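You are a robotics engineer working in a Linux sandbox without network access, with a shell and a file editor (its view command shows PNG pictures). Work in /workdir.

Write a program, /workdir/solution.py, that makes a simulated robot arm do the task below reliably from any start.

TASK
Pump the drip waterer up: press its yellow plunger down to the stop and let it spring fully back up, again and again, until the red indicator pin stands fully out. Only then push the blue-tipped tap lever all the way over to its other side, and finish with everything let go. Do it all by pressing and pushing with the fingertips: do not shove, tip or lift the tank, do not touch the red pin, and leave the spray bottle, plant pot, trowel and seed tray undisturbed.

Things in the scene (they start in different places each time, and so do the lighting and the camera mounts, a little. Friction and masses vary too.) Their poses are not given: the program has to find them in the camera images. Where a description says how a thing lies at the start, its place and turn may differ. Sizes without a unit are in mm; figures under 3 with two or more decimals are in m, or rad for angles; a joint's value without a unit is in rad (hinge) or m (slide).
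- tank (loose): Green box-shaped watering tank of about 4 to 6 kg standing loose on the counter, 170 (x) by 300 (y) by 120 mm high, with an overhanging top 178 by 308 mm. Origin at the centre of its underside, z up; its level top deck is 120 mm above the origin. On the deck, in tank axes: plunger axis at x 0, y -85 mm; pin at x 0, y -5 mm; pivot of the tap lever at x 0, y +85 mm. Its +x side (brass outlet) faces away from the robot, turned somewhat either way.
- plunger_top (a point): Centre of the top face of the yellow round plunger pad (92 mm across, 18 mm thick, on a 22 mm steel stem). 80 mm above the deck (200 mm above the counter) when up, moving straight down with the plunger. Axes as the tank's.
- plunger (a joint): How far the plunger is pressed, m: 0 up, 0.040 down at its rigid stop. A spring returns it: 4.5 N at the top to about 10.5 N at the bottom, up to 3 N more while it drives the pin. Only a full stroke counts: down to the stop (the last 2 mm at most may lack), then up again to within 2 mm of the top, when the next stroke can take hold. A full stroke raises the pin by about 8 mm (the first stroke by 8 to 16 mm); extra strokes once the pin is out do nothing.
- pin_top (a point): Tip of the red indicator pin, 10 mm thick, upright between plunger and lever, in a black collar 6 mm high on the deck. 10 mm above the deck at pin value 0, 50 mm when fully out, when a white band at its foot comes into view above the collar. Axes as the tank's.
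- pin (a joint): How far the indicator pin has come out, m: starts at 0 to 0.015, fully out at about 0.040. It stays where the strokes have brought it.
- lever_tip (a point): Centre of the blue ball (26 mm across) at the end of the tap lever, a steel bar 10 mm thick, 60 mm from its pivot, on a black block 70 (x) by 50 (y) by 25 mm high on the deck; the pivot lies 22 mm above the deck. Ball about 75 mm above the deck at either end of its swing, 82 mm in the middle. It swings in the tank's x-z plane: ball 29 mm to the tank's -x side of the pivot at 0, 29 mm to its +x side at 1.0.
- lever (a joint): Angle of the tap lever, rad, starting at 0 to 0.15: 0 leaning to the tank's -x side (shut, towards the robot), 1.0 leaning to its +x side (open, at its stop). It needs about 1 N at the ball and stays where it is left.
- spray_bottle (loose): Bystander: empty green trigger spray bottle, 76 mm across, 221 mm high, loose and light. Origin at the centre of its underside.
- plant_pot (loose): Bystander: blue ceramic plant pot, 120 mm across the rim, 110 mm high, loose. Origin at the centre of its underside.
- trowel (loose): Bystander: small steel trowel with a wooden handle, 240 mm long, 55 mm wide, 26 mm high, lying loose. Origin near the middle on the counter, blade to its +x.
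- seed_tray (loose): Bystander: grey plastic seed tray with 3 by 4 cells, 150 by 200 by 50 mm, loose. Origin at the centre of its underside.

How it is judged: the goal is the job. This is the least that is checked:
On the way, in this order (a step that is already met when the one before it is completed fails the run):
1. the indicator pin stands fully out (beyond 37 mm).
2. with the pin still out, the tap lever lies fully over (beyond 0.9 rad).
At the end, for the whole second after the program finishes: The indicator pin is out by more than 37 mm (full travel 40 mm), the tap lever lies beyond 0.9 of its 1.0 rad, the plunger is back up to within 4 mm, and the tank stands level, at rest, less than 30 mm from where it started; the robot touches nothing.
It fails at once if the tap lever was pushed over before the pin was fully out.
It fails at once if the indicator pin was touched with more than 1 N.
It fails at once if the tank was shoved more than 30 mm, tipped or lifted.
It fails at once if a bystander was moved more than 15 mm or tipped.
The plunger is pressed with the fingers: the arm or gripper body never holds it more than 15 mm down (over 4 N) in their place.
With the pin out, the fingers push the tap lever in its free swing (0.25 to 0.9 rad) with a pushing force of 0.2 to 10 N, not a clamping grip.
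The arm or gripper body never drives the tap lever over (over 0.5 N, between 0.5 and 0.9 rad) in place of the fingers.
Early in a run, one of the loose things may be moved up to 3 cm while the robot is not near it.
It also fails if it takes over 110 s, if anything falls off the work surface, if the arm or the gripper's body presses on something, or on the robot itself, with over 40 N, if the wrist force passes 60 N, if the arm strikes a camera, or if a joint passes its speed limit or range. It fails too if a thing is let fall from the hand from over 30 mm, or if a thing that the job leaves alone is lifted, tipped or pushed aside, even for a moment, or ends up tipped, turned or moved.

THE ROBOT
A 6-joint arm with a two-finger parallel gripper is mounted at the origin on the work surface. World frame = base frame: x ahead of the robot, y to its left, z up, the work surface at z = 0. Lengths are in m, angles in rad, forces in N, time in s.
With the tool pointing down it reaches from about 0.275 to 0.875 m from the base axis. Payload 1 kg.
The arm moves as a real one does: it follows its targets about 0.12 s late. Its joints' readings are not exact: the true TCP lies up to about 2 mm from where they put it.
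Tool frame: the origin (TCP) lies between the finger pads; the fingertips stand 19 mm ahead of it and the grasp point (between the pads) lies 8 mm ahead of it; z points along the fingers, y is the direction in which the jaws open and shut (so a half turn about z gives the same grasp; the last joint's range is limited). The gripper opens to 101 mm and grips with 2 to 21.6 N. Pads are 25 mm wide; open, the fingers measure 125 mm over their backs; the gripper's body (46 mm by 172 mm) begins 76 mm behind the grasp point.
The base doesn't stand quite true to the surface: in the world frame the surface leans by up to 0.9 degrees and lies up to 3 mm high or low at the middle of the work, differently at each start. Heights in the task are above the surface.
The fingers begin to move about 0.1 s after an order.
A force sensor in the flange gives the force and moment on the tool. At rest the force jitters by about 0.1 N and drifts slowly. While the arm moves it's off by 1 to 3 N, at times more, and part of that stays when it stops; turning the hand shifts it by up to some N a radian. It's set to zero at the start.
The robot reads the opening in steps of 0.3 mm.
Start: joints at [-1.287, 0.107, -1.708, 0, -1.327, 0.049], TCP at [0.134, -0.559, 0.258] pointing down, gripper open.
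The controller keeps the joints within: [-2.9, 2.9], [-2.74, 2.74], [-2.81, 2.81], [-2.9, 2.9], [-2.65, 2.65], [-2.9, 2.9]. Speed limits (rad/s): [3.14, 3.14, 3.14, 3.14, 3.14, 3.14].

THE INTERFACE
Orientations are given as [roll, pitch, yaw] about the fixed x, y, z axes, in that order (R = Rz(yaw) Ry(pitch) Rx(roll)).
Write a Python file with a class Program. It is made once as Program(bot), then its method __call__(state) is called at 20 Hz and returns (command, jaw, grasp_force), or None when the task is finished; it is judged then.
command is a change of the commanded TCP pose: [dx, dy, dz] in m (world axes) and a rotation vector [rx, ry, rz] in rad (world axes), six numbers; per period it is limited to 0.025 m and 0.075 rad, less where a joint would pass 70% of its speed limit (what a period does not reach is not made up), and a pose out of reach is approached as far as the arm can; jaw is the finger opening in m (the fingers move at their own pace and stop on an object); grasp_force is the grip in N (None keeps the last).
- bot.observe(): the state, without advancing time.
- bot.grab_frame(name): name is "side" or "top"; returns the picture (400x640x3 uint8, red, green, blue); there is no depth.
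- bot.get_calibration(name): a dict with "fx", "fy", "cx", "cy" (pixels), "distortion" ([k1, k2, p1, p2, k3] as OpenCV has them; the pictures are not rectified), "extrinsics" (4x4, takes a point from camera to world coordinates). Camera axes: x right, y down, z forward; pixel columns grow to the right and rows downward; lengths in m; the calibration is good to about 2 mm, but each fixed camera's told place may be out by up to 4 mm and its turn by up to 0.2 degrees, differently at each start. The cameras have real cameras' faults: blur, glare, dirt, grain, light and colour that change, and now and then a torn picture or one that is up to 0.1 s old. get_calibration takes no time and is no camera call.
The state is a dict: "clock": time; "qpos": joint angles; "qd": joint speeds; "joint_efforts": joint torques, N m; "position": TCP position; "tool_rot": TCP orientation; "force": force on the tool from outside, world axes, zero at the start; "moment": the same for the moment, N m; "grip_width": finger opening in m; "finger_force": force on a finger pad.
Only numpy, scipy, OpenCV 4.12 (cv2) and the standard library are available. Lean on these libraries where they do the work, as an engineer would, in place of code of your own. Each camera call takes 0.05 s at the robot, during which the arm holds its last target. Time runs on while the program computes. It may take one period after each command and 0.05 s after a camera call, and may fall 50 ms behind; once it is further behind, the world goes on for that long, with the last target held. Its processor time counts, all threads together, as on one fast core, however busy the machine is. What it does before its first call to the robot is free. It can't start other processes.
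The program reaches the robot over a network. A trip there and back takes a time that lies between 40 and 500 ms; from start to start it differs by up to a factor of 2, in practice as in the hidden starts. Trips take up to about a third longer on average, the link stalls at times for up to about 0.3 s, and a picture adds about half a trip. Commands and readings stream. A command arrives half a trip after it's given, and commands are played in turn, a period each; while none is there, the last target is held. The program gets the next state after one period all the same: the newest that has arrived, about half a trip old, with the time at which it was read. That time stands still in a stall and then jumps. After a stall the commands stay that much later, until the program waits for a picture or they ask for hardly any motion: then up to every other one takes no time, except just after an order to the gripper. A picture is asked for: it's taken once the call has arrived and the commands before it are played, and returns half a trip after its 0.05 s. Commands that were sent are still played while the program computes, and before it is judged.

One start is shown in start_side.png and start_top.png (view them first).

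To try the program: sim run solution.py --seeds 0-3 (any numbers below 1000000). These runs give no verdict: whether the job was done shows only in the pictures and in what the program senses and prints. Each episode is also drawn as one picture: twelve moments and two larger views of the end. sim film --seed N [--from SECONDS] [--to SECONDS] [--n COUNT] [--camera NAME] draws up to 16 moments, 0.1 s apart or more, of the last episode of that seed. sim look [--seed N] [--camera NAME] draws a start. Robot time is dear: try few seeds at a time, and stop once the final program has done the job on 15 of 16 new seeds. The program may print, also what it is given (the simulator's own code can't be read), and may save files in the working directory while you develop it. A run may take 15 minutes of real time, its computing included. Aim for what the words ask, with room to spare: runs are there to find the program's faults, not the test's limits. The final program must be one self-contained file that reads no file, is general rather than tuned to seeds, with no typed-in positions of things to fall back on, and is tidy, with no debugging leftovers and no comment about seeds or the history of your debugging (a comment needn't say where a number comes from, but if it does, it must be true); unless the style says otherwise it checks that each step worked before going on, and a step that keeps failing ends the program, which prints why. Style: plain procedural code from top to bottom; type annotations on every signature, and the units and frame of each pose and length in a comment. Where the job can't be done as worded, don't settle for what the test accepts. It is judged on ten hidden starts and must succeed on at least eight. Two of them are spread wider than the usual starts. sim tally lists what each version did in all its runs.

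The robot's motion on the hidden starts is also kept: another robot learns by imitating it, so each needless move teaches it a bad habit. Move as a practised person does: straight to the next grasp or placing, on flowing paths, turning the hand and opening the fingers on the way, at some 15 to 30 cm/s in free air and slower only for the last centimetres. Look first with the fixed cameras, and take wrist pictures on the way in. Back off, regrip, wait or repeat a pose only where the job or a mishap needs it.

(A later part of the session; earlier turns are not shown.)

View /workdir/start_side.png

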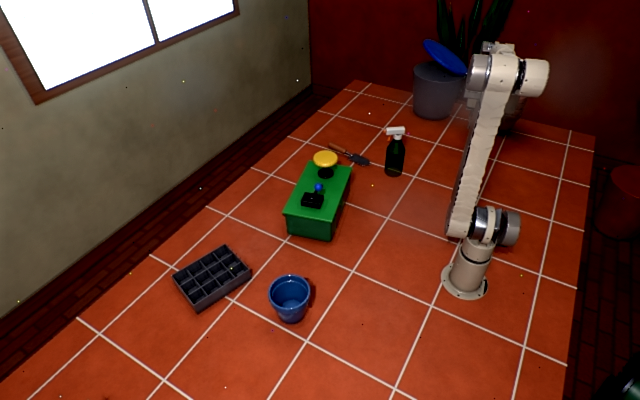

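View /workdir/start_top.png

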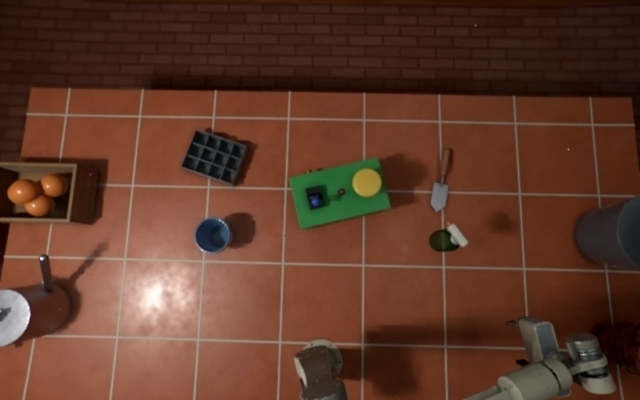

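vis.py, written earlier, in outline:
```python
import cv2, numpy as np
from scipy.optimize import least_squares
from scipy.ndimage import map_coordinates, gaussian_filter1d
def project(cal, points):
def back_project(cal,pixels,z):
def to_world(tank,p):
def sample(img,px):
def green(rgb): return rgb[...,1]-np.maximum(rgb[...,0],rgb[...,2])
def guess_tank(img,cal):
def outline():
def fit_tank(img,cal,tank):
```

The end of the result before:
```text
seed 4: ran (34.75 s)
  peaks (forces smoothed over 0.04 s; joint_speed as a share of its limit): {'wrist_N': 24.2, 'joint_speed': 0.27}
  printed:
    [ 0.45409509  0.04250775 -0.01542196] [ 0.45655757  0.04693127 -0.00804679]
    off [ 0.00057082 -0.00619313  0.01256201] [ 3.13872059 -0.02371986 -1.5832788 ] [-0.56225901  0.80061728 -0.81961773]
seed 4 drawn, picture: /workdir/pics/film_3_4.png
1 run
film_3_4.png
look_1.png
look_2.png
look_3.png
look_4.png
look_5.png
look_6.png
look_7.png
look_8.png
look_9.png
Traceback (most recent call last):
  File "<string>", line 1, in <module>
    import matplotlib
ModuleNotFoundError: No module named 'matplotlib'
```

View /workdir/pics/film_3_4.png

```bash
cd /workdir; cat > sh.py <<'E'
import pickle,sys,numpy as np
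d=pickle.load(open(sys.argv[1],'rb'))
for i,l in enumerate(d['log']):
    if (l['ph'] in('probe','up0','dn0','dn3','dn4','up4','push','back') ) or (l['ph']=='go' and i%5==0):
        print(l['ph'],'%.2f'%l['clock'],*(l['cmd']*1e3).round(1),'|',*(l['position']*1e3).round(1),'|',*l['force'].round(1))
E
python3 sh.py exp0.pkl
cat > cr.py <<'E'
from vis import *
import pickle,sys
d=pickle.load(open(sys.argv[1],'rb')); r=[]
for n,ph,t,im in d['pics']:
    c=project(d['cal'][n],to_world(d['t'],[0,0,.05])).astype(int)
    z=cv2.resize(im[c[1]-50:c[1]+45,c[0]-50:c[0]+45],None,fx=4,fy=4,interpolation=cv2.INTER_CUBIC)
    cv2.putText(z,f'{ph} {t:.1f}',(5,20),0,.6,(0,0,255),2); r.append(z)
while len(r)%4: r.append(r[0]*0)
cv2.imwrite('z.png',np.vstack([np.hstack(r[i:i+4]) for i in range(0,len(r),4)])[:,:,::-1])
E
python3 cr.py exp0.pkl
```

View /workdir/z.png

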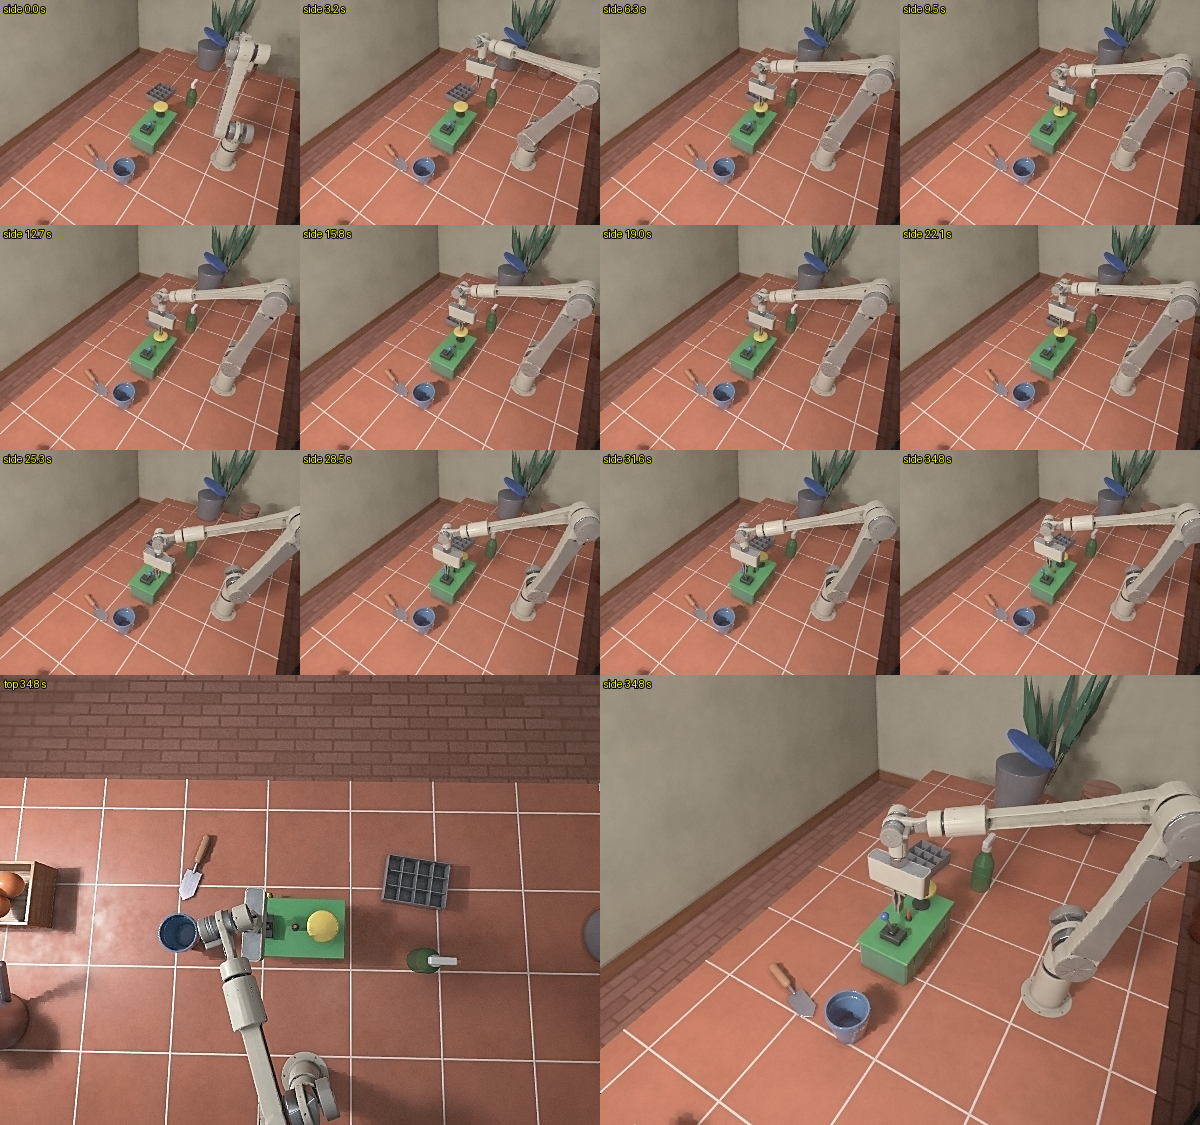

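```text
go 0.00 132.9 -552.8 255.8 | 132.6 -553.2 244.4 | 0.0 0.0 0.0
go 0.91 141.6 -538.9 283.9 | 132.7 -553.2 244.4 | 0.5 0.7 -0.2
go 1.17 161.1 -507.9 303.2 | 135.6 -553.9 277.6 | -0.5 -0.1 1.2
go 1.41 189.0 -463.4 317.4 | 149.2 -534.8 305.1 | 0.7 -0.2 -0.4
go 1.66 223.1 -408.9 327.3 | 171.4 -499.4 322.0 | -0.3 -0.1 0.0
go 1.90 261.3 -348.0 332.9 | 199.5 -454.5 334.7 | 0.3 0.7 0.2
go 2.17 301.2 -284.3 334.1 | 237.2 -394.1 344.7 | -0.6 0.1 0.4
go 2.42 340.8 -221.3 331.0 | 276.0 -331.9 349.1 | -0.4 0.2 -0.7
go 2.65 377.6 -162.6 323.7 | 313.2 -272.3 349.3 | -0.3 0.2 1.0
go 2.92 409.5 -111.7 312.0 | 354.3 -206.1 344.7 | 0.4 1.6 0.2
go 3.16 434.3 -72.1 295.8 | 387.9 -151.4 335.9 | 0.1 0.3 0.7
go 3.41 449.7 -47.5 274.0 | 417.5 -103.6 322.2 | 0.7 0.9 0.4
go 3.67 453.8 -41.0 244.0 | 440.2 -67.3 303.7 | -0.8 0.9 -0.7
go 3.90 453.8 -41.0 244.0 | 453.0 -49.8 281.0 | -0.7 1.3 -0.6
go 3.97 453.8 -41.0 244.0 | 454.8 -47.9 271.2 | -0.0 0.5 0.1
probe 4.35 453.8 -41.0 243.7 | 454.4 -47.2 256.6 | -0.6 0.8 -0.8
probe 5.21 453.8 -41.0 243.0 | 454.9 -47.0 257.1 | -0.0 1.3 -0.4
probe 5.25 453.8 -41.0 241.7 | 455.1 -47.0 257.4 | 0.0 1.1 -0.2
probe 5.28 453.8 -41.0 240.1 | 455.2 -47.1 257.6 | -0.2 0.9 0.3
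probe 5.36 453.8 -41.0 238.1 | 455.0 -47.0 257.2 | -0.4 1.5 -0.0
probe 5.41 453.8 -41.0 235.7 | 454.9 -47.0 257.1 | -0.1 1.1 -0.2
probe 5.46 453.8 -41.0 233.1 | 455.1 -47.0 257.3 | -0.0 1.0 -0.1
probe 5.52 453.8 -41.0 230.3 | 455.2 -47.1 257.5 | 0.2 1.2 -0.0
probe 5.56 453.8 -41.0 227.2 | 455.2 -47.0 257.3 | -0.2 1.4 -0.2
probe 5.61 453.8 -41.0 224.1 | 455.4 -47.0 257.0 | -0.1 1.2 -0.0
probe 5.66 453.8 -41.0 220.8 | 455.8 -47.1 256.6 | -0.2 1.7 -0.1
probe 5.72 453.8 -41.0 217.5 | 455.9 -47.1 255.0 | 0.1 0.8 0.9
probe 5.76 453.8 -41.0 214.2 | 455.7 -47.1 253.1 | 0.1 1.2 0.4
probe 5.82 453.8 -41.0 210.9 | 455.3 -47.0 250.0 | -0.4 0.5 0.7
probe 5.87 453.8 -41.0 207.8 | 455.2 -47.0 247.2 | 0.0 0.6 -0.2
probe 5.91 453.8 -41.0 204.7 | 455.1 -47.0 244.8 | -0.6 0.9 0.1
probe 5.97 453.8 -41.0 201.9 | 455.1 -47.0 241.2 | 0.1 0.6 -0.4
probe 6.01 453.8 -41.0 199.3 | 455.1 -47.0 238.6 | -0.0 0.5 -0.2
probe 6.04 453.8 -41.0 196.9 | 455.0 -47.0 236.4 | 0.3 1.1 -0.2
probe 6.12 453.8 -41.0 194.9 | 454.9 -47.0 231.4 | -0.4 0.9 -0.3
probe 6.16 453.8 -41.0 193.3 | 454.9 -46.9 228.6 | -0.1 0.8 -0.7
probe 6.21 453.8 -41.0 192.0 | 454.9 -46.9 225.3 | 0.3 1.5 0.0
probe 6.27 453.8 -41.0 191.3 | 454.9 -46.9 222.5 | -0.8 1.2 3.4
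probe 6.30 453.8 -41.0 191.0 | 455.0 -46.9 221.7 | -2.0 1.2 4.6
probe 6.36 453.8 -41.0 190.6 | 454.9 -46.9 219.1 | -3.3 1.0 5.1
probe 6.42 453.8 -41.0 190.2 | 454.9 -46.9 215.2 | -2.0 0.9 4.8
probe 6.46 453.8 -41.0 189.8 | 454.9 -46.9 212.8 | -2.8 1.2 4.9
probe 6.50 453.8 -41.0 189.4 | 454.9 -46.9 211.1 | -2.8 1.9 5.8
probe 6.56 453.8 -41.0 189.0 | 454.9 -46.9 209.4 | -3.1 1.8 7.3
probe 6.61 453.8 -41.0 188.6 | 454.9 -47.0 208.3 | -3.4 1.6 7.9
probe 6.66 453.8 -41.0 188.2 | 454.9 -47.0 207.5 | -3.7 1.4 7.8
probe 6.71 453.8 -41.0 187.8 | 454.9 -47.0 207.0 | -3.7 1.3 8.1
probe 6.77 453.8 -41.0 187.4 | 454.9 -47.0 206.6 | -3.5 1.5 8.1
probe 6.82 453.8 -41.0 187.0 | 454.9 -47.0 206.3 | -3.6 1.6 7.7
probe 6.87 453.8 -41.0 186.6 | 454.9 -47.0 205.9 | -3.5 1.4 8.1
probe 6.92 453.8 -41.0 186.2 | 454.9 -47.0 205.5 | -3.6 1.4 8.2
probe 6.97 453.8 -41.0 185.8 | 454.9 -47.0 205.2 | -3.5 1.5 8.2
probe 7.00 453.8 -41.0 185.4 | 454.9 -47.0 204.9 | -3.6 1.3 8.1
probe 7.06 453.8 -41.0 185.0 | 454.9 -47.0 204.5 | -3.7 1.6 8.7
probe 7.10 453.8 -41.0 184.6 | 454.9 -47.0 204.2 | -3.9 1.2 8.6
probe 7.15 453.8 -41.0 184.2 | 454.9 -47.0 203.8 | -3.7 1.3 8.7
probe 7.20 453.8 -41.0 183.8 | 454.9 -47.0 203.4 | -3.7 1.5 8.7
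probe 7.26 453.8 -41.0 183.4 | 454.9 -47.0 203.0 | -3.7 1.8 9.0
probe 7.32 453.8 -41.0 183.0 | 454.9 -47.0 202.6 | -3.9 1.6 9.0
probe 7.37 453.8 -41.0 182.6 | 454.9 -47.0 202.2 | -3.6 1.8 8.8
probe 7.42 453.8 -41.0 182.2 | 454.9 -47.0 201.8 | -3.8 1.8 8.6
probe 7.46 453.8 -41.0 181.8 | 454.9 -47.0 201.5 | -3.9 2.0 8.9
probe 7.51 453.8 -41.0 181.4 | 454.9 -47.0 201.1 | -3.9 2.0 8.5
probe 7.57 453.8 -41.0 181.0 | 454.9 -47.0 200.7 | -4.0 1.9 9.1
probe 7.62 453.8 -41.0 180.6 | 454.8 -47.0 200.3 | -4.2 1.6 8.9
probe 7.67 453.8 -41.0 180.2 | 454.8 -47.0 200.0 | -4.1 1.8 8.7
probe 7.71 453.8 -41.0 179.8 | 454.8 -47.0 199.7 | -4.0 1.8 9.3
probe 7.76 453.8 -41.0 179.4 | 454.8 -47.0 199.3 | -3.7 1.7 8.6
probe 7.81 453.8 -41.0 179.0 | 454.8 -47.0 198.9 | -4.0 1.7 8.7
probe 7.87 453.8 -41.0 178.6 | 454.8 -47.0 198.5 | -3.7 1.7 9.1
probe 7.92 453.8 -41.0 178.2 | 454.8 -47.0 198.1 | -4.2 2.1 9.1
probe 7.97 453.8 -41.0 177.8 | 454.8 -47.0 197.7 | -4.0 2.1 9.1
probe 8.00 453.8 -41.0 177.4 | 454.8 -47.0 197.5 | -4.4 2.2 9.2
probe 8.07 453.8 -41.0 177.0 | 454.8 -47.0 197.0 | -4.3 1.8 9.1
probe 8.12 453.8 -41.0 176.6 | 454.8 -47.0 196.6 | -4.3 1.9 9.3
probe 8.15 453.8 -41.0 176.2 | 454.8 -47.0 196.4 | -4.5 1.8 9.5
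probe 8.22 453.8 -41.0 175.8 | 454.8 -47.0 195.9 | -4.5 2.3 9.4
probe 8.27 453.8 -41.0 175.4 | 454.8 -47.0 195.5 | -4.5 2.4 9.5
probe 8.31 453.8 -41.0 175.0 | 454.8 -47.0 195.2 | -4.2 2.0 9.7
probe 8.37 453.8 -41.0 174.6 | 454.8 -47.0 194.8 | -4.4 2.2 9.6
probe 8.42 453.8 -41.0 174.2 | 454.8 -47.0 194.4 | -4.8 2.1 9.7
probe 8.47 453.8 -41.0 173.8 | 454.8 -47.0 194.0 | -4.9 2.4 10.0
probe 8.51 453.8 -41.0 173.4 | 454.8 -47.0 193.7 | -4.6 2.3 9.7
probe 8.56 453.8 -41.0 173.0 | 454.8 -47.0 193.3 | -4.7 2.0 9.8
probe 8.61 453.8 -41.0 172.6 | 454.8 -47.0 193.0 | -4.6 1.8 9.9
probe 8.66 453.8 -41.0 172.2 | 454.8 -47.0 192.6 | -4.5 1.7 10.3
probe 8.72 453.8 -41.0 171.8 | 454.8 -47.0 192.1 | -4.9 2.1 10.0
probe 8.77 453.8 -41.0 171.4 | 454.8 -47.0 191.8 | -4.9 2.0 10.1
probe 8.82 453.8 -41.0 171.0 | 454.8 -47.0 191.4 | -4.8 1.7 10.1
probe 8.86 453.8 -41.0 170.6 | 454.8 -47.0 191.1 | -4.9 1.4 10.1
probe 8.92 453.8 -41.0 170.2 | 454.8 -47.0 190.7 | -4.8 2.1 10.4
probe 8.97 453.8 -41.0 169.8 | 454.8 -47.0 190.3 | -4.5 1.6 10.6
probe 9.01 453.8 -41.0 169.4 | 454.8 -47.0 190.0 | -5.1 1.4 10.3
probe 9.05 453.8 -41.0 169.0 | 454.8 -47.0 189.7 | -5.5 2.0 10.8
probe 9.12 453.8 -41.0 168.6 | 454.8 -47.0 189.2 | -4.9 1.3 11.1
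probe 9.17 453.8 -41.0 168.2 | 454.8 -47.0 188.8 | -5.2 1.8 11.4
probe 9.22 453.8 -41.0 167.8 | 454.8 -47.0 188.4 | -4.8 2.0 11.2
probe 9.27 453.8 -41.0 167.4 | 454.8 -47.0 188.0 | -5.0 1.8 11.0
probe 9.31 453.8 -41.0 167.0 | 454.8 -47.0 187.7 | -5.3 1.7 11.1
probe 9.34 453.8 -41.0 166.6 | 454.8 -47.0 187.5 | -5.1 1.6 11.3
probe 9.41 453.8 -41.0 166.2 | 454.8 -47.0 187.0 | -5.3 2.1 11.3
probe 9.43 453.8 -41.0 165.8 | 454.8 -47.0 186.8 | -5.5 2.3 10.8
probe 9.51 453.8 -41.0 165.4 | 454.8 -47.0 186.2 | -5.3 1.8 11.6
probe 9.54 453.8 -41.0 165.0 | 454.8 -47.0 186.0 | -5.7 1.8 11.7
probe 9.61 453.8 -41.0 164.6 | 454.8 -47.0 185.5 | -5.2 1.5 11.1
probe 9.67 453.8 -41.0 164.2 | 454.8 -47.0 185.0 | -5.0 1.9 11.7
probe 9.71 453.8 -41.0 163.8 | 454.8 -47.0 184.7 | -5.1 1.6 11.7
probe 9.75 453.8 -41.0 163.4 | 454.8 -47.0 184.4 | -5.2 2.0 11.7
probe 9.82 453.8 -41.0 163.0 | 454.8 -47.0 183.9 | -5.1 1.5 11.7
probe 9.87 453.8 -41.0 162.6 | 454.8 -47.0 183.7 | -5.3 1.6 11.9
probe 9.89 453.8 -41.0 162.2 | 454.8 -47.0 183.7 | -5.8 1.8 13.1
probe 9.97 453.8 -41.0 161.8 | 454.8 -47.0 183.7 | -5.8 1.7 13.7
probe 10.01 453.8 -41.0 161.4 | 454.8 -47.0 183.7 | -6.1 2.0 14.4
probe 10.04 453.8 -41.0 161.0 | 454.8 -47.0 183.7 | -6.7 2.2 14.6
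probe 10.11 453.8 -41.0 160.6 | 454.8 -47.0 183.7 | -6.6 2.3 15.3
probe 10.15 453.8 -41.0 160.2 | 454.8 -47.0 183.6 | -7.4 2.2 15.9
probe 10.22 453.8 -41.0 159.8 | 454.8 -47.0 183.6 | -7.6 2.3 17.0
probe 10.27 453.8 -41.0 159.8 | 454.8 -47.0 183.6 | -8.0 2.5 17.6
probe 10.31 453.8 -41.0 159.8 | 454.8 -47.0 183.6 | -8.0 2.4 18.2
probe 10.35 453.8 -41.0 159.8 | 454.8 -47.0 183.6 | -8.2 2.6 18.5
probe 10.39 453.8 -41.0 159.8 | 454.8 -47.0 183.6 | -8.5 2.5 19.3
probe 10.47 453.8 -41.0 159.8 | 454.9 -47.0 183.6 | -9.4 2.6 20.3
probe 10.52 453.8 -41.0 159.8 | 454.9 -47.0 183.6 | -9.7 2.8 21.0
probe 10.56 453.8 -41.0 159.8 | 454.9 -47.0 183.6 | -9.4 2.6 21.4
probe 10.61 453.8 -41.0 159.8 | 454.9 -47.0 183.6 | -9.8 3.0 22.3
up0 10.65 453.8 -41.0 160.9 | 454.9 -47.0 183.6 | -10.3 2.8 22.1
up0 10.72 453.8 -41.0 163.9 | 454.9 -47.0 183.6 | -10.3 2.7 22.3
up0 10.76 453.8 -41.0 168.4 | 454.9 -47.0 183.6 | -10.0 2.9 22.5
up0 10.82 453.8 -41.0 174.1 | 454.9 -47.0 183.6 | -10.2 2.7 22.4
up0 10.87 453.8 -41.0 180.5 | 454.9 -47.0 183.6 | -10.5 3.0 22.5
up0 10.89 453.8 -41.0 187.3 | 454.9 -47.0 183.6 | -10.3 2.7 22.6
up0 10.96 453.8 -41.0 194.1 | 454.9 -47.0 183.6 | -10.3 2.9 22.4
up0 11.01 453.8 -41.0 200.5 | 454.9 -47.0 183.6 | -10.4 3.0 22.3
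up0 11.04 453.8 -41.0 206.2 | 454.9 -47.0 183.6 | -10.2 2.8 21.6
up0 11.12 453.8 -41.0 210.7 | 454.8 -47.0 183.7 | -7.0 2.2 15.1
up0 11.17 453.8 -41.0 213.7 | 454.7 -47.0 184.0 | -4.2 1.3 9.8
up0 11.20 453.8 -41.0 214.8 | 454.7 -47.0 185.6 | -2.9 1.4 7.5
up0 11.26 453.8 -41.0 214.8 | 454.8 -47.0 191.7 | -2.7 1.9 6.8
up0 11.32 453.8 -41.0 214.8 | 454.8 -47.0 199.0 | -2.8 1.6 5.2
dn0 11.37 453.8 -41.0 214.0 | 454.8 -47.0 205.0 | -3.0 1.9 4.9
dn0 11.84 453.8 -41.0 211.8 | 454.4 -46.8 226.0 | 0.0 0.9 0.1
dn0 11.89 453.8 -41.0 208.4 | 454.5 -46.8 226.4 | -0.0 1.0 0.0
dn0 11.93 453.8 -41.0 204.1 | 454.5 -46.8 226.6 | -0.3 0.9 -0.0
dn0 11.98 453.8 -41.0 199.1 | 454.6 -46.8 226.9 | -0.0 1.0 -0.0
dn0 12.04 453.8 -41.0 193.5 | 454.8 -46.8 227.2 | -0.0 0.8 -0.5
dn0 12.09 453.8 -41.0 187.8 | 454.9 -46.8 227.4 | -0.1 1.1 0.0
dn0 12.14 453.8 -41.0 182.1 | 454.9 -46.8 227.5 | -0.0 0.7 -0.2
dn0 12.18 453.8 -41.0 176.5 | 455.1 -46.8 227.4 | -0.3 1.2 0.1
dn0 12.24 453.8 -41.0 171.5 | 456.3 -46.9 226.5 | 0.2 1.6 0.2
dn0 12.27 453.8 -41.0 167.2 | 456.7 -46.9 225.6 | 0.2 1.3 0.5
dn0 12.32 453.8 -41.0 163.8 | 456.9 -47.0 222.0 | -0.6 1.6 5.0
dn0 12.39 453.8 -41.0 161.6 | 456.9 -47.0 217.6 | -2.1 1.2 7.2
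dn0 12.43 453.8 -41.0 160.8 | 456.9 -47.0 213.3 | -2.6 0.9 7.2
dn0 12.48 453.8 -41.0 160.8 | 456.8 -47.0 207.2 | -2.2 1.6 6.7
dn0 12.53 453.8 -41.0 160.8 | 456.8 -47.0 201.4 | -1.9 0.7 7.3
dn0 12.57 453.8 -41.0 160.8 | 456.8 -47.0 197.2 | -2.0 1.8 8.1
dn3 17.27 453.8 -41.0 214.0 | 456.6 -47.2 205.2 | -0.3 0.7 5.0
dn3 17.76 453.8 -41.0 211.8 | 453.9 -46.9 225.9 | 0.3 1.0 0.0
dn3 17.80 453.8 -41.0 208.4 | 453.8 -47.0 226.0 | -0.2 0.9 -0.2
dn3 17.85 453.8 -41.0 204.1 | 454.0 -46.9 226.3 | -0.3 1.3 -0.1
dn3 17.90 453.8 -41.0 199.1 | 454.2 -47.0 226.7 | -0.2 1.4 -0.6
dn3 17.96 453.8 -41.0 193.5 | 454.5 -47.0 227.2 | 0.1 1.2 -0.3
dn3 18.01 453.8 -41.0 187.8 | 454.6 -46.9 227.4 | 0.1 1.0 -0.3
dn3 18.05 453.8 -41.0 182.1 | 454.7 -47.0 227.4 | -0.4 0.9 0.3
dn3 18.11 453.8 -41.0 176.5 | 455.4 -47.0 227.1 | 0.2 1.2 0.2
dn3 18.15 453.8 -41.0 171.5 | 456.2 -47.0 226.4 | 0.2 1.1 0.9
dn3 18.20 453.8 -41.0 167.2 | 456.7 -47.1 224.0 | 0.2 0.4 0.7
dn3 18.24 453.8 -41.0 163.8 | 456.7 -47.1 221.5 | -0.6 0.8 4.1
dn3 18.31 453.8 -41.0 161.6 | 456.7 -47.1 216.3 | -2.1 0.8 5.2
dn3 18.35 453.8 -41.0 160.8 | 456.7 -47.2 211.6 | -1.8 0.5 5.7
dn3 18.39 453.8 -41.0 160.8 | 456.6 -47.2 206.6 | -2.0 0.6 7.6
dn3 18.46 453.8 -41.0 160.8 | 456.6 -47.2 200.5 | -3.5 1.8 10.1
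dn3 18.49 453.8 -41.0 160.8 | 456.6 -47.2 197.6 | -3.5 1.6 10.1
up4 18.55 453.8 -41.0 161.9 | 456.6 -47.2 192.2 | -3.9 1.4 10.9
up4 18.60 453.8 -41.0 164.8 | 456.6 -47.2 187.9 | -3.9 1.9 11.0
up4 18.65 453.8 -41.0 169.2 | 456.6 -47.2 184.4 | -3.9 1.7 11.6
up4 18.69 453.8 -41.0 174.8 | 456.6 -47.2 183.8 | -5.4 2.1 13.2
up4 18.75 453.8 -41.0 181.1 | 456.6 -47.2 183.6 | -6.3 2.2 17.9
up4 18.80 453.8 -41.0 187.8 | 456.6 -47.2 183.6 | -6.5 2.5 17.7
up4 18.85 453.8 -41.0 194.5 | 456.6 -47.2 183.6 | -6.8 2.5 17.8
up4 18.89 453.8 -41.0 200.8 | 456.6 -47.2 183.6 | -6.9 2.5 18.0
up4 18.96 453.8 -41.0 206.4 | 456.6 -47.2 183.7 | -5.4 2.0 14.5
up4 19.00 453.8 -41.0 210.8 | 456.6 -47.2 183.7 | -3.6 1.9 11.1
up4 19.05 453.8 -41.0 213.7 | 456.5 -47.2 185.1 | -1.5 1.4 8.3
up4 19.11 453.8 -41.0 214.8 | 456.5 -47.2 190.3 | -1.1 1.3 5.8
up4 19.15 453.8 -41.0 214.8 | 456.6 -47.2 195.1 | -0.5 1.5 6.4
up4 19.20 453.8 -41.0 214.8 | 456.6 -47.2 201.0 | -0.6 0.9 5.4
dn4 19.25 453.8 -41.0 214.0 | 456.6 -47.2 207.0 | -0.6 1.5 4.5
dn4 19.73 453.8 -41.0 211.8 | 453.9 -46.9 225.9 | -0.3 0.7 0.1
dn4 19.77 453.8 -41.0 208.4 | 453.8 -46.9 226.0 | -0.5 0.8 -0.3
dn4 19.82 453.8 -41.0 204.1 | 454.0 -46.8 226.3 | -0.6 1.1 0.2
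dn4 19.85 453.8 -41.0 199.1 | 454.1 -46.9 226.5 | -0.3 0.7 -0.3
dn4 19.92 453.8 -41.0 193.5 | 454.5 -46.9 227.1 | -0.4 1.0 0.3
dn4 19.98 453.8 -41.0 187.8 | 454.7 -46.9 227.4 | -0.4 1.3 0.1
dn4 20.02 453.8 -41.0 182.1 | 454.7 -46.9 227.3 | -0.3 1.2 0.1
dn4 20.06 453.8 -41.0 176.5 | 455.1 -46.9 227.2 | -0.4 0.8 -0.1
dn4 20.12 453.8 -41.0 171.5 | 456.4 -47.0 225.9 | -0.2 1.3 0.3
dn4 20.17 453.8 -41.0 167.2 | 456.6 -47.1 223.7 | 0.5 1.3 4.8
dn4 20.22 453.8 -41.0 163.8 | 456.6 -47.1 221.1 | -0.7 1.6 5.4
dn4 20.27 453.8 -41.0 161.6 | 456.6 -47.1 217.7 | -1.3 1.4 6.6
dn4 20.32 453.8 -41.0 160.8 | 456.6 -47.1 211.8 | -1.9 1.1 7.0
dn4 20.36 453.8 -41.0 160.8 | 456.5 -47.1 207.9 | -2.2 1.0 7.6
dn4 20.40 453.8 -41.0 160.8 | 456.5 -47.1 203.1 | -1.4 1.5 7.9
dn4 20.47 453.8 -41.0 160.8 | 456.5 -47.1 196.3 | -3.2 1.8 9.1
push 23.94 381.2 129.9 202.0 | 382.4 123.9 215.3 | -0.4 1.2 0.5
push 24.82 381.8 129.9 202.0 | 382.2 123.9 215.0 | -0.0 1.0 0.1
push 24.88 382.7 129.9 202.0 | 382.2 123.9 215.0 | -0.4 0.9 -0.2
push 24.92 383.9 129.9 202.0 | 382.3 123.9 215.1 | -0.5 1.1 -0.3
push 24.96 385.5 129.9 202.0 | 382.3 123.9 215.2 | -0.3 0.9 -0.2
push 25.02 387.3 129.9 202.0 | 382.2 123.9 215.0 | -0.0 0.9 -0.1
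push 25.06 389.3 129.8 202.0 | 382.2 123.9 215.0 | -0.5 1.0 0.1
push 25.12 391.5 129.8 202.0 | 382.3 123.9 215.1 | -0.2 1.1 -0.2
push 25.18 394.0 129.8 202.0 | 382.4 123.9 215.1 | -0.2 0.9 0.1
push 25.23 396.6 129.7 202.0 | 382.5 124.0 214.9 | -0.3 1.0 -0.3
push 25.27 399.3 129.7 202.0 | 383.0 124.1 214.7 | -0.3 1.3 -0.3
push 25.32 402.1 129.7 202.0 | 384.4 124.0 214.7 | -0.9 0.6 -0.4
push 25.38 405.1 129.6 202.0 | 386.1 124.1 214.8 | -0.6 0.8 0.2
push 25.41 408.0 129.6 202.0 | 387.3 124.1 214.9 | -0.6 1.3 0.1
push 25.48 411.0 129.6 202.0 | 390.1 124.1 215.0 | -0.8 0.8 -0.4
push 25.51 414.0 129.5 202.0 | 391.5 124.0 214.9 | -0.7 0.5 -0.3
push 25.57 417.0 129.5 202.0 | 394.4 123.9 214.9 | -0.2 0.5 -0.1
push 25.62 419.9 129.4 202.0 | 397.4 123.9 214.9 | -0.4 0.8 -0.4
push 25.68 422.7 129.4 202.0 | 400.1 123.8 214.9 | -0.2 0.9 -0.5
push 25.73 425.5 129.4 202.0 | 403.0 123.8 214.9 | -0.9 0.9 -0.2
push 25.77 428.1 129.3 202.0 | 405.9 123.7 214.9 | -0.7 0.6 0.3
push 25.82 430.5 129.3 202.0 | 408.7 123.7 214.9 | 0.0 0.8 -0.3
push 25.88 432.7 129.3 202.0 | 411.3 123.6 214.9 | -1.0 0.9 0.1
push 25.92 434.8 129.3 202.0 | 413.9 123.6 214.9 | -0.4 1.1 0.3
push 25.97 436.6 129.2 202.0 | 415.8 123.5 215.0 | -2.4 1.3 0.9
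push 26.02 438.1 129.2 202.0 | 416.9 123.5 215.4 | -5.7 1.6 4.2
push 26.07 439.3 129.2 202.0 | 422.2 123.5 215.9 | -3.1 1.1 2.5
push 26.12 440.3 129.2 202.0 | 425.7 123.5 215.9 | -2.1 1.1 2.8
push 26.17 440.8 129.2 202.0 | 427.9 123.5 215.4 | -2.1 1.3 2.0
push 26.23 441.0 129.2 202.0 | 430.6 123.4 214.9 | -2.6 1.0 1.6
push 26.27 441.4 129.2 202.0 | 432.8 123.3 214.8 | -1.9 0.8 1.4
push 26.74 441.8 129.2 202.0 | 442.2 123.1 215.0 | -1.6 0.9 1.0
push 26.82 442.2 129.2 202.0 | 442.2 123.1 215.0 | -1.9 0.8 1.0
push 26.87 442.6 129.1 202.0 | 442.2 123.1 215.0 | -1.8 1.2 0.8
push 26.90 443.0 129.1 202.0 | 442.2 123.1 215.0 | -1.9 0.9 1.1
push 26.96 443.4 129.1 202.0 | 442.2 123.1 215.0 | -1.7 0.9 1.1
push 27.02 443.8 129.1 202.0 | 442.2 123.1 215.0 | -1.6 0.9 0.8
push 27.07 444.2 129.1 202.0 | 442.2 123.1 215.0 | -1.9 1.0 1.1
push 27.11 444.6 129.1 202.0 | 442.5 123.1 215.0 | -1.9 0.8 1.1
push 27.15 445.0 129.1 202.0 | 442.8 123.1 215.1 | -1.8 1.2 1.1
push 27.22 445.4 129.1 202.0 | 443.3 123.1 215.1 | -1.4 1.2 1.2
push 27.26 445.8 129.1 202.0 | 443.7 123.1 215.2 | -1.6 1.1 1.4
push 27.32 446.2 129.1 202.0 | 444.2 123.1 215.2 | -1.6 0.7 1.2
push 27.35 446.6 129.1 202.0 | 444.5 123.1 215.2 | -1.2 1.0 1.8
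push 27.38 447.0 129.1 202.0 | 444.8 123.1 215.2 | -1.6 1.2 1.2
push 27.45 447.4 129.1 202.0 | 445.3 123.1 215.2 | -1.6 0.6 1.3
push 27.50 447.8 129.1 202.0 | 445.7 123.1 215.1 | -1.5 0.9 1.4
push 27.57 448.2 129.1 202.0 | 446.2 123.1 215.1 | -1.7 0.8 1.2
push 27.62 448.6 129.1 202.0 | 446.7 123.1 215.1 | -1.6 0.6 1.0
push 27.67 449.0 129.1 202.0 | 447.1 123.1 215.1 | -1.5 1.2 1.0
push 27.70 449.4 129.1 202.0 | 447.3 123.1 215.1 | -1.6 1.3 1.2
push 27.75 449.8 129.1 202.0 | 447.7 123.1 215.1 | -1.5 0.9 1.2
push 27.80 450.2 129.1 202.0 | 448.1 123.1 215.0 | -1.8 1.2 1.1
push 27.86 450.6 129.0 202.0 | 448.5 123.1 215.1 | -1.3 1.0 1.0
push 27.92 451.0 129.0 202.0 | 449.0 123.1 215.1 | -1.5 1.1 1.1
push 27.96 451.4 129.0 202.0 | 449.4 123.1 215.1 | -1.7 0.9 1.2
push 28.02 451.8 129.0 202.0 | 449.8 123.1 215.1 | -1.3 0.9 1.3
push 28.06 452.2 129.0 202.0 | 450.1 123.1 215.1 | -1.7 1.0 1.0
push 28.12 452.6 129.0 202.0 | 450.5 123.0 215.1 | -1.5 1.0 0.9
push 28.17 453.0 129.0 202.0 | 450.9 123.0 215.1 | -1.7 0.9 0.7
push 28.20 453.4 129.0 202.0 | 451.1 123.0 215.1 | -1.8 0.5 0.8
push 28.26 453.8 129.0 202.0 | 451.6 123.0 215.1 | -1.7 0.7 0.7
push 28.32 454.2 129.0 202.0 | 452.1 123.0 215.1 | -1.4 0.3 0.7
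push 28.36 454.6 129.0 202.0 | 452.4 123.0 215.0 | -1.3 0.6 1.0
push 28.41 455.0 129.0 202.0 | 452.8 123.0 215.0 | -1.3 0.8 1.2
push 28.45 455.4 129.0 202.0 | 453.1 123.0 215.0 | -1.3 0.8 1.0
push 28.52 455.8 129.0 202.0 | 453.6 123.0 215.0 | -1.4 0.8 0.9
push 28.56 456.2 129.0 202.0 | 453.9 123.0 215.0 | -1.4 0.8 1.1
push 28.61 456.6 129.0 202.0 | 454.3 123.0 215.0 | -1.7 0.7 1.0
push 28.67 457.0 129.0 202.0 | 454.8 123.0 214.9 | -1.7 0.5 1.1
push 28.70 457.4 129.0 202.0 | 455.0 123.0 214.9 | -1.4 0.6 1.0
push 28.75 457.8 129.0 202.0 | 455.4 123.0 214.9 | -1.2 0.8 0.7
push 28.78 458.2 128.9 202.0 | 455.7 123.0 214.9 | -1.2 1.0 0.4
push 28.86 458.6 128.9 202.0 | 456.2 123.0 214.8 | -1.4 0.9 0.5
push 28.92 459.0 128.9 202.0 | 456.6 123.0 214.8 | -1.6 1.1 0.5
push 28.95 459.4 128.9 202.0 | 456.9 123.0 214.8 | -1.7 0.8 0.7
push 28.99 459.8 128.9 202.0 | 457.2 123.0 214.7 | -1.8 1.1 0.2
push 29.07 460.2 128.9 202.0 | 457.8 123.0 214.7 | -1.4 1.2 -0.1
push 29.12 460.6 128.9 202.0 | 458.1 122.9 214.6 | -1.4 1.3 -0.1
push 29.15 461.0 128.9 202.0 | 458.4 122.9 214.6 | -1.4 1.6 -0.5
push 29.22 461.4 128.9 202.0 | 458.8 122.9 214.5 | -1.8 1.0 -0.5
push 29.27 461.8 128.9 202.0 | 459.2 122.9 214.5 | -1.6 1.1 -0.4
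push 29.30 462.2 128.9 202.0 | 459.4 122.9 214.5 | -1.6 0.4 -0.5
push 29.34 462.6 128.9 202.0 | 459.7 122.9 214.4 | -1.7 0.9 -1.0
push 29.42 463.0 128.9 202.0 | 460.3 122.9 214.4 | -1.5 1.1 -1.1
push 29.47 463.4 128.9 202.0 | 460.6 122.9 214.3 | -1.3 1.1 -1.2
push 29.52 463.8 128.9 202.0 | 461.0 122.9 214.3 | -1.8 0.4 -1.6
push 29.56 464.2 128.9 202.0 | 461.3 122.9 214.2 | -1.9 0.7 -1.5
push 29.61 464.6 128.9 202.0 | 461.7 122.9 214.2 | -1.9 1.1 -1.3
push 29.65 465.0 128.9 202.0 | 462.1 122.9 214.3 | -1.9 1.4 -1.8
push 29.68 465.4 128.9 202.0 | 462.5 122.9 214.5 | -1.9 0.8 -1.5
push 29.76 465.8 128.8 202.0 | 463.3 122.9 214.8 | -2.2 0.5 -1.5
push 29.82 466.2 128.8 202.0 | 463.7 122.9 214.7 | -1.7 1.0 -1.5
push 29.87 466.6 128.8 202.0 | 464.1 122.9 214.7 | -1.8 1.1 -1.3
push 29.90 467.0 128.8 202.0 | 464.4 122.9 214.7 | -2.0 0.6 -1.3
push 29.96 467.4 128.8 202.0 | 464.9 122.9 214.8 | -1.7 0.9 -1.4
push 30.00 467.8 128.8 202.0 | 465.3 122.9 214.9 | -1.6 0.7 -1.6
push 30.05 468.2 128.8 202.0 | 465.7 122.9 214.9 | -1.9 0.8 -1.7
push 30.08 468.6 128.8 202.0 | 466.0 122.9 214.9 | -1.9 1.0 -1.6
push 30.17 469.0 128.8 202.0 | 466.4 122.8 214.9 | -2.4 1.0 -1.5
push 30.21 469.4 128.8 202.0 | 466.5 122.8 214.8 | -2.6 1.1 -1.4
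push 30.27 469.8 128.8 202.0 | 466.5 122.8 214.8 | -2.9 1.1 -0.9
push 30.32 470.2 128.8 202.0 | 466.6 122.8 214.8 | -3.7 1.5 -0.6
push 30.36 470.6 128.8 202.0 | 466.6 122.8 214.8 | -4.3 1.7 -0.4
push 30.42 471.0 128.8 202.0 | 466.7 122.8 214.8 | -4.9 1.4 -0.2
push 30.47 471.4 128.8 202.0 | 466.8 122.8 214.8 | -5.6 1.6 0.3
push 30.51 471.4 128.8 202.0 | 466.8 122.8 214.8 | -6.5 1.5 0.9
push 30.54 471.4 128.8 202.0 | 466.8 122.8 214.8 | -7.0 1.7 0.8
push 30.61 471.4 128.8 202.0 | 466.9 122.8 214.8 | -7.7 1.7 1.4
push 30.65 471.4 128.8 202.0 | 466.9 122.8 214.8 | -7.9 1.8 1.7
push 30.72 471.4 128.8 202.0 | 467.0 122.8 214.7 | -8.4 1.7 1.9
push 30.77 471.4 128.8 202.0 | 467.0 122.8 214.7 | -8.3 1.8 2.2
push 30.79 471.4 128.8 202.0 | 467.0 122.8 214.7 | -9.1 1.7 2.5
push 30.86 471.4 128.8 202.0 | 467.1 122.8 214.7 | -9.4 2.0 2.8
back 30.90 471.1 128.8 202.6 | 467.1 122.8 214.7 | -9.5 2.1 2.9
back 31.38 470.1 128.8 204.1 | 467.1 122.8 214.7 | -10.1 2.1 2.5
back 31.43 468.6 128.8 206.6 | 467.1 122.8 214.7 | -9.5 2.0 3.0
back 31.47 466.7 128.8 209.8 | 467.1 122.8 214.7 | -9.7 1.9 2.7
back 31.53 464.5 128.9 213.6 | 467.1 122.8 214.7 | -10.1 1.8 2.9
back 31.58 461.9 128.9 217.8 | 467.1 122.8 214.7 | -10.0 1.6 2.9
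back 31.63 459.2 128.9 222.3 | 467.1 122.8 214.7 | -9.5 1.8 2.5
back 31.67 456.4 129.0 227.0 | 467.1 122.8 214.7 | -9.4 2.1 2.6
back 31.73 453.6 129.0 231.7 | 467.1 122.8 214.8 | -8.8 2.5 0.7
back 31.78 450.9 129.0 236.2 | 466.9 122.8 214.9 | -6.6 2.3 -3.8
back 31.82 448.4 129.1 240.4 | 466.8 122.7 215.3 | -4.2 1.9 -4.8
back 31.88 446.1 129.1 244.2 | 467.0 122.0 219.7 | -2.5 1.0 -3.2
back 31.93 444.2 129.1 247.4 | 469.5 122.3 227.3 | 0.8 0.6 -0.2
back 31.98 442.7 129.1 249.9 | 469.0 122.9 233.5 | 0.5 0.8 0.6
back 32.03 441.8 129.2 251.4 | 464.6 122.9 238.7 | 0.1 0.7 0.5
back 32.07 441.4 129.2 252.0 | 461.9 122.8 240.8 | -0.8 0.6 -0.9
back 32.12 441.4 129.2 252.0 | 458.6 122.9 244.6 | -0.6 1.1 -1.6
back 32.15 441.4 129.2 252.0 | 456.5 122.9 247.8 | -0.2 1.4 -1.5
back 32.23 441.4 129.2 252.0 | 452.6 123.3 254.8 | -0.3 0.7 0.0
back 32.27 441.4 129.2 252.0 | 449.9 123.3 258.4 | -0.2 0.6 -0.4
back 32.33 441.4 129.2 252.0 | 447.0 123.3 261.5 | 0.4 1.0 -0.3
back 32.38 441.4 129.2 252.0 | 445.5 123.3 263.3 | -0.0 0.8 -0.2
back 32.42 441.4 129.2 252.0 | 444.3 123.3 264.9 | -0.6 1.1 -0.1
back 32.48 441.4 129.2 252.0 | 443.6 123.4 265.7 | -0.3 1.1 -0.4
back 32.52 441.4 129.2 252.0 | 443.2 123.3 265.6 | -0.5 1.0 -0.4
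```

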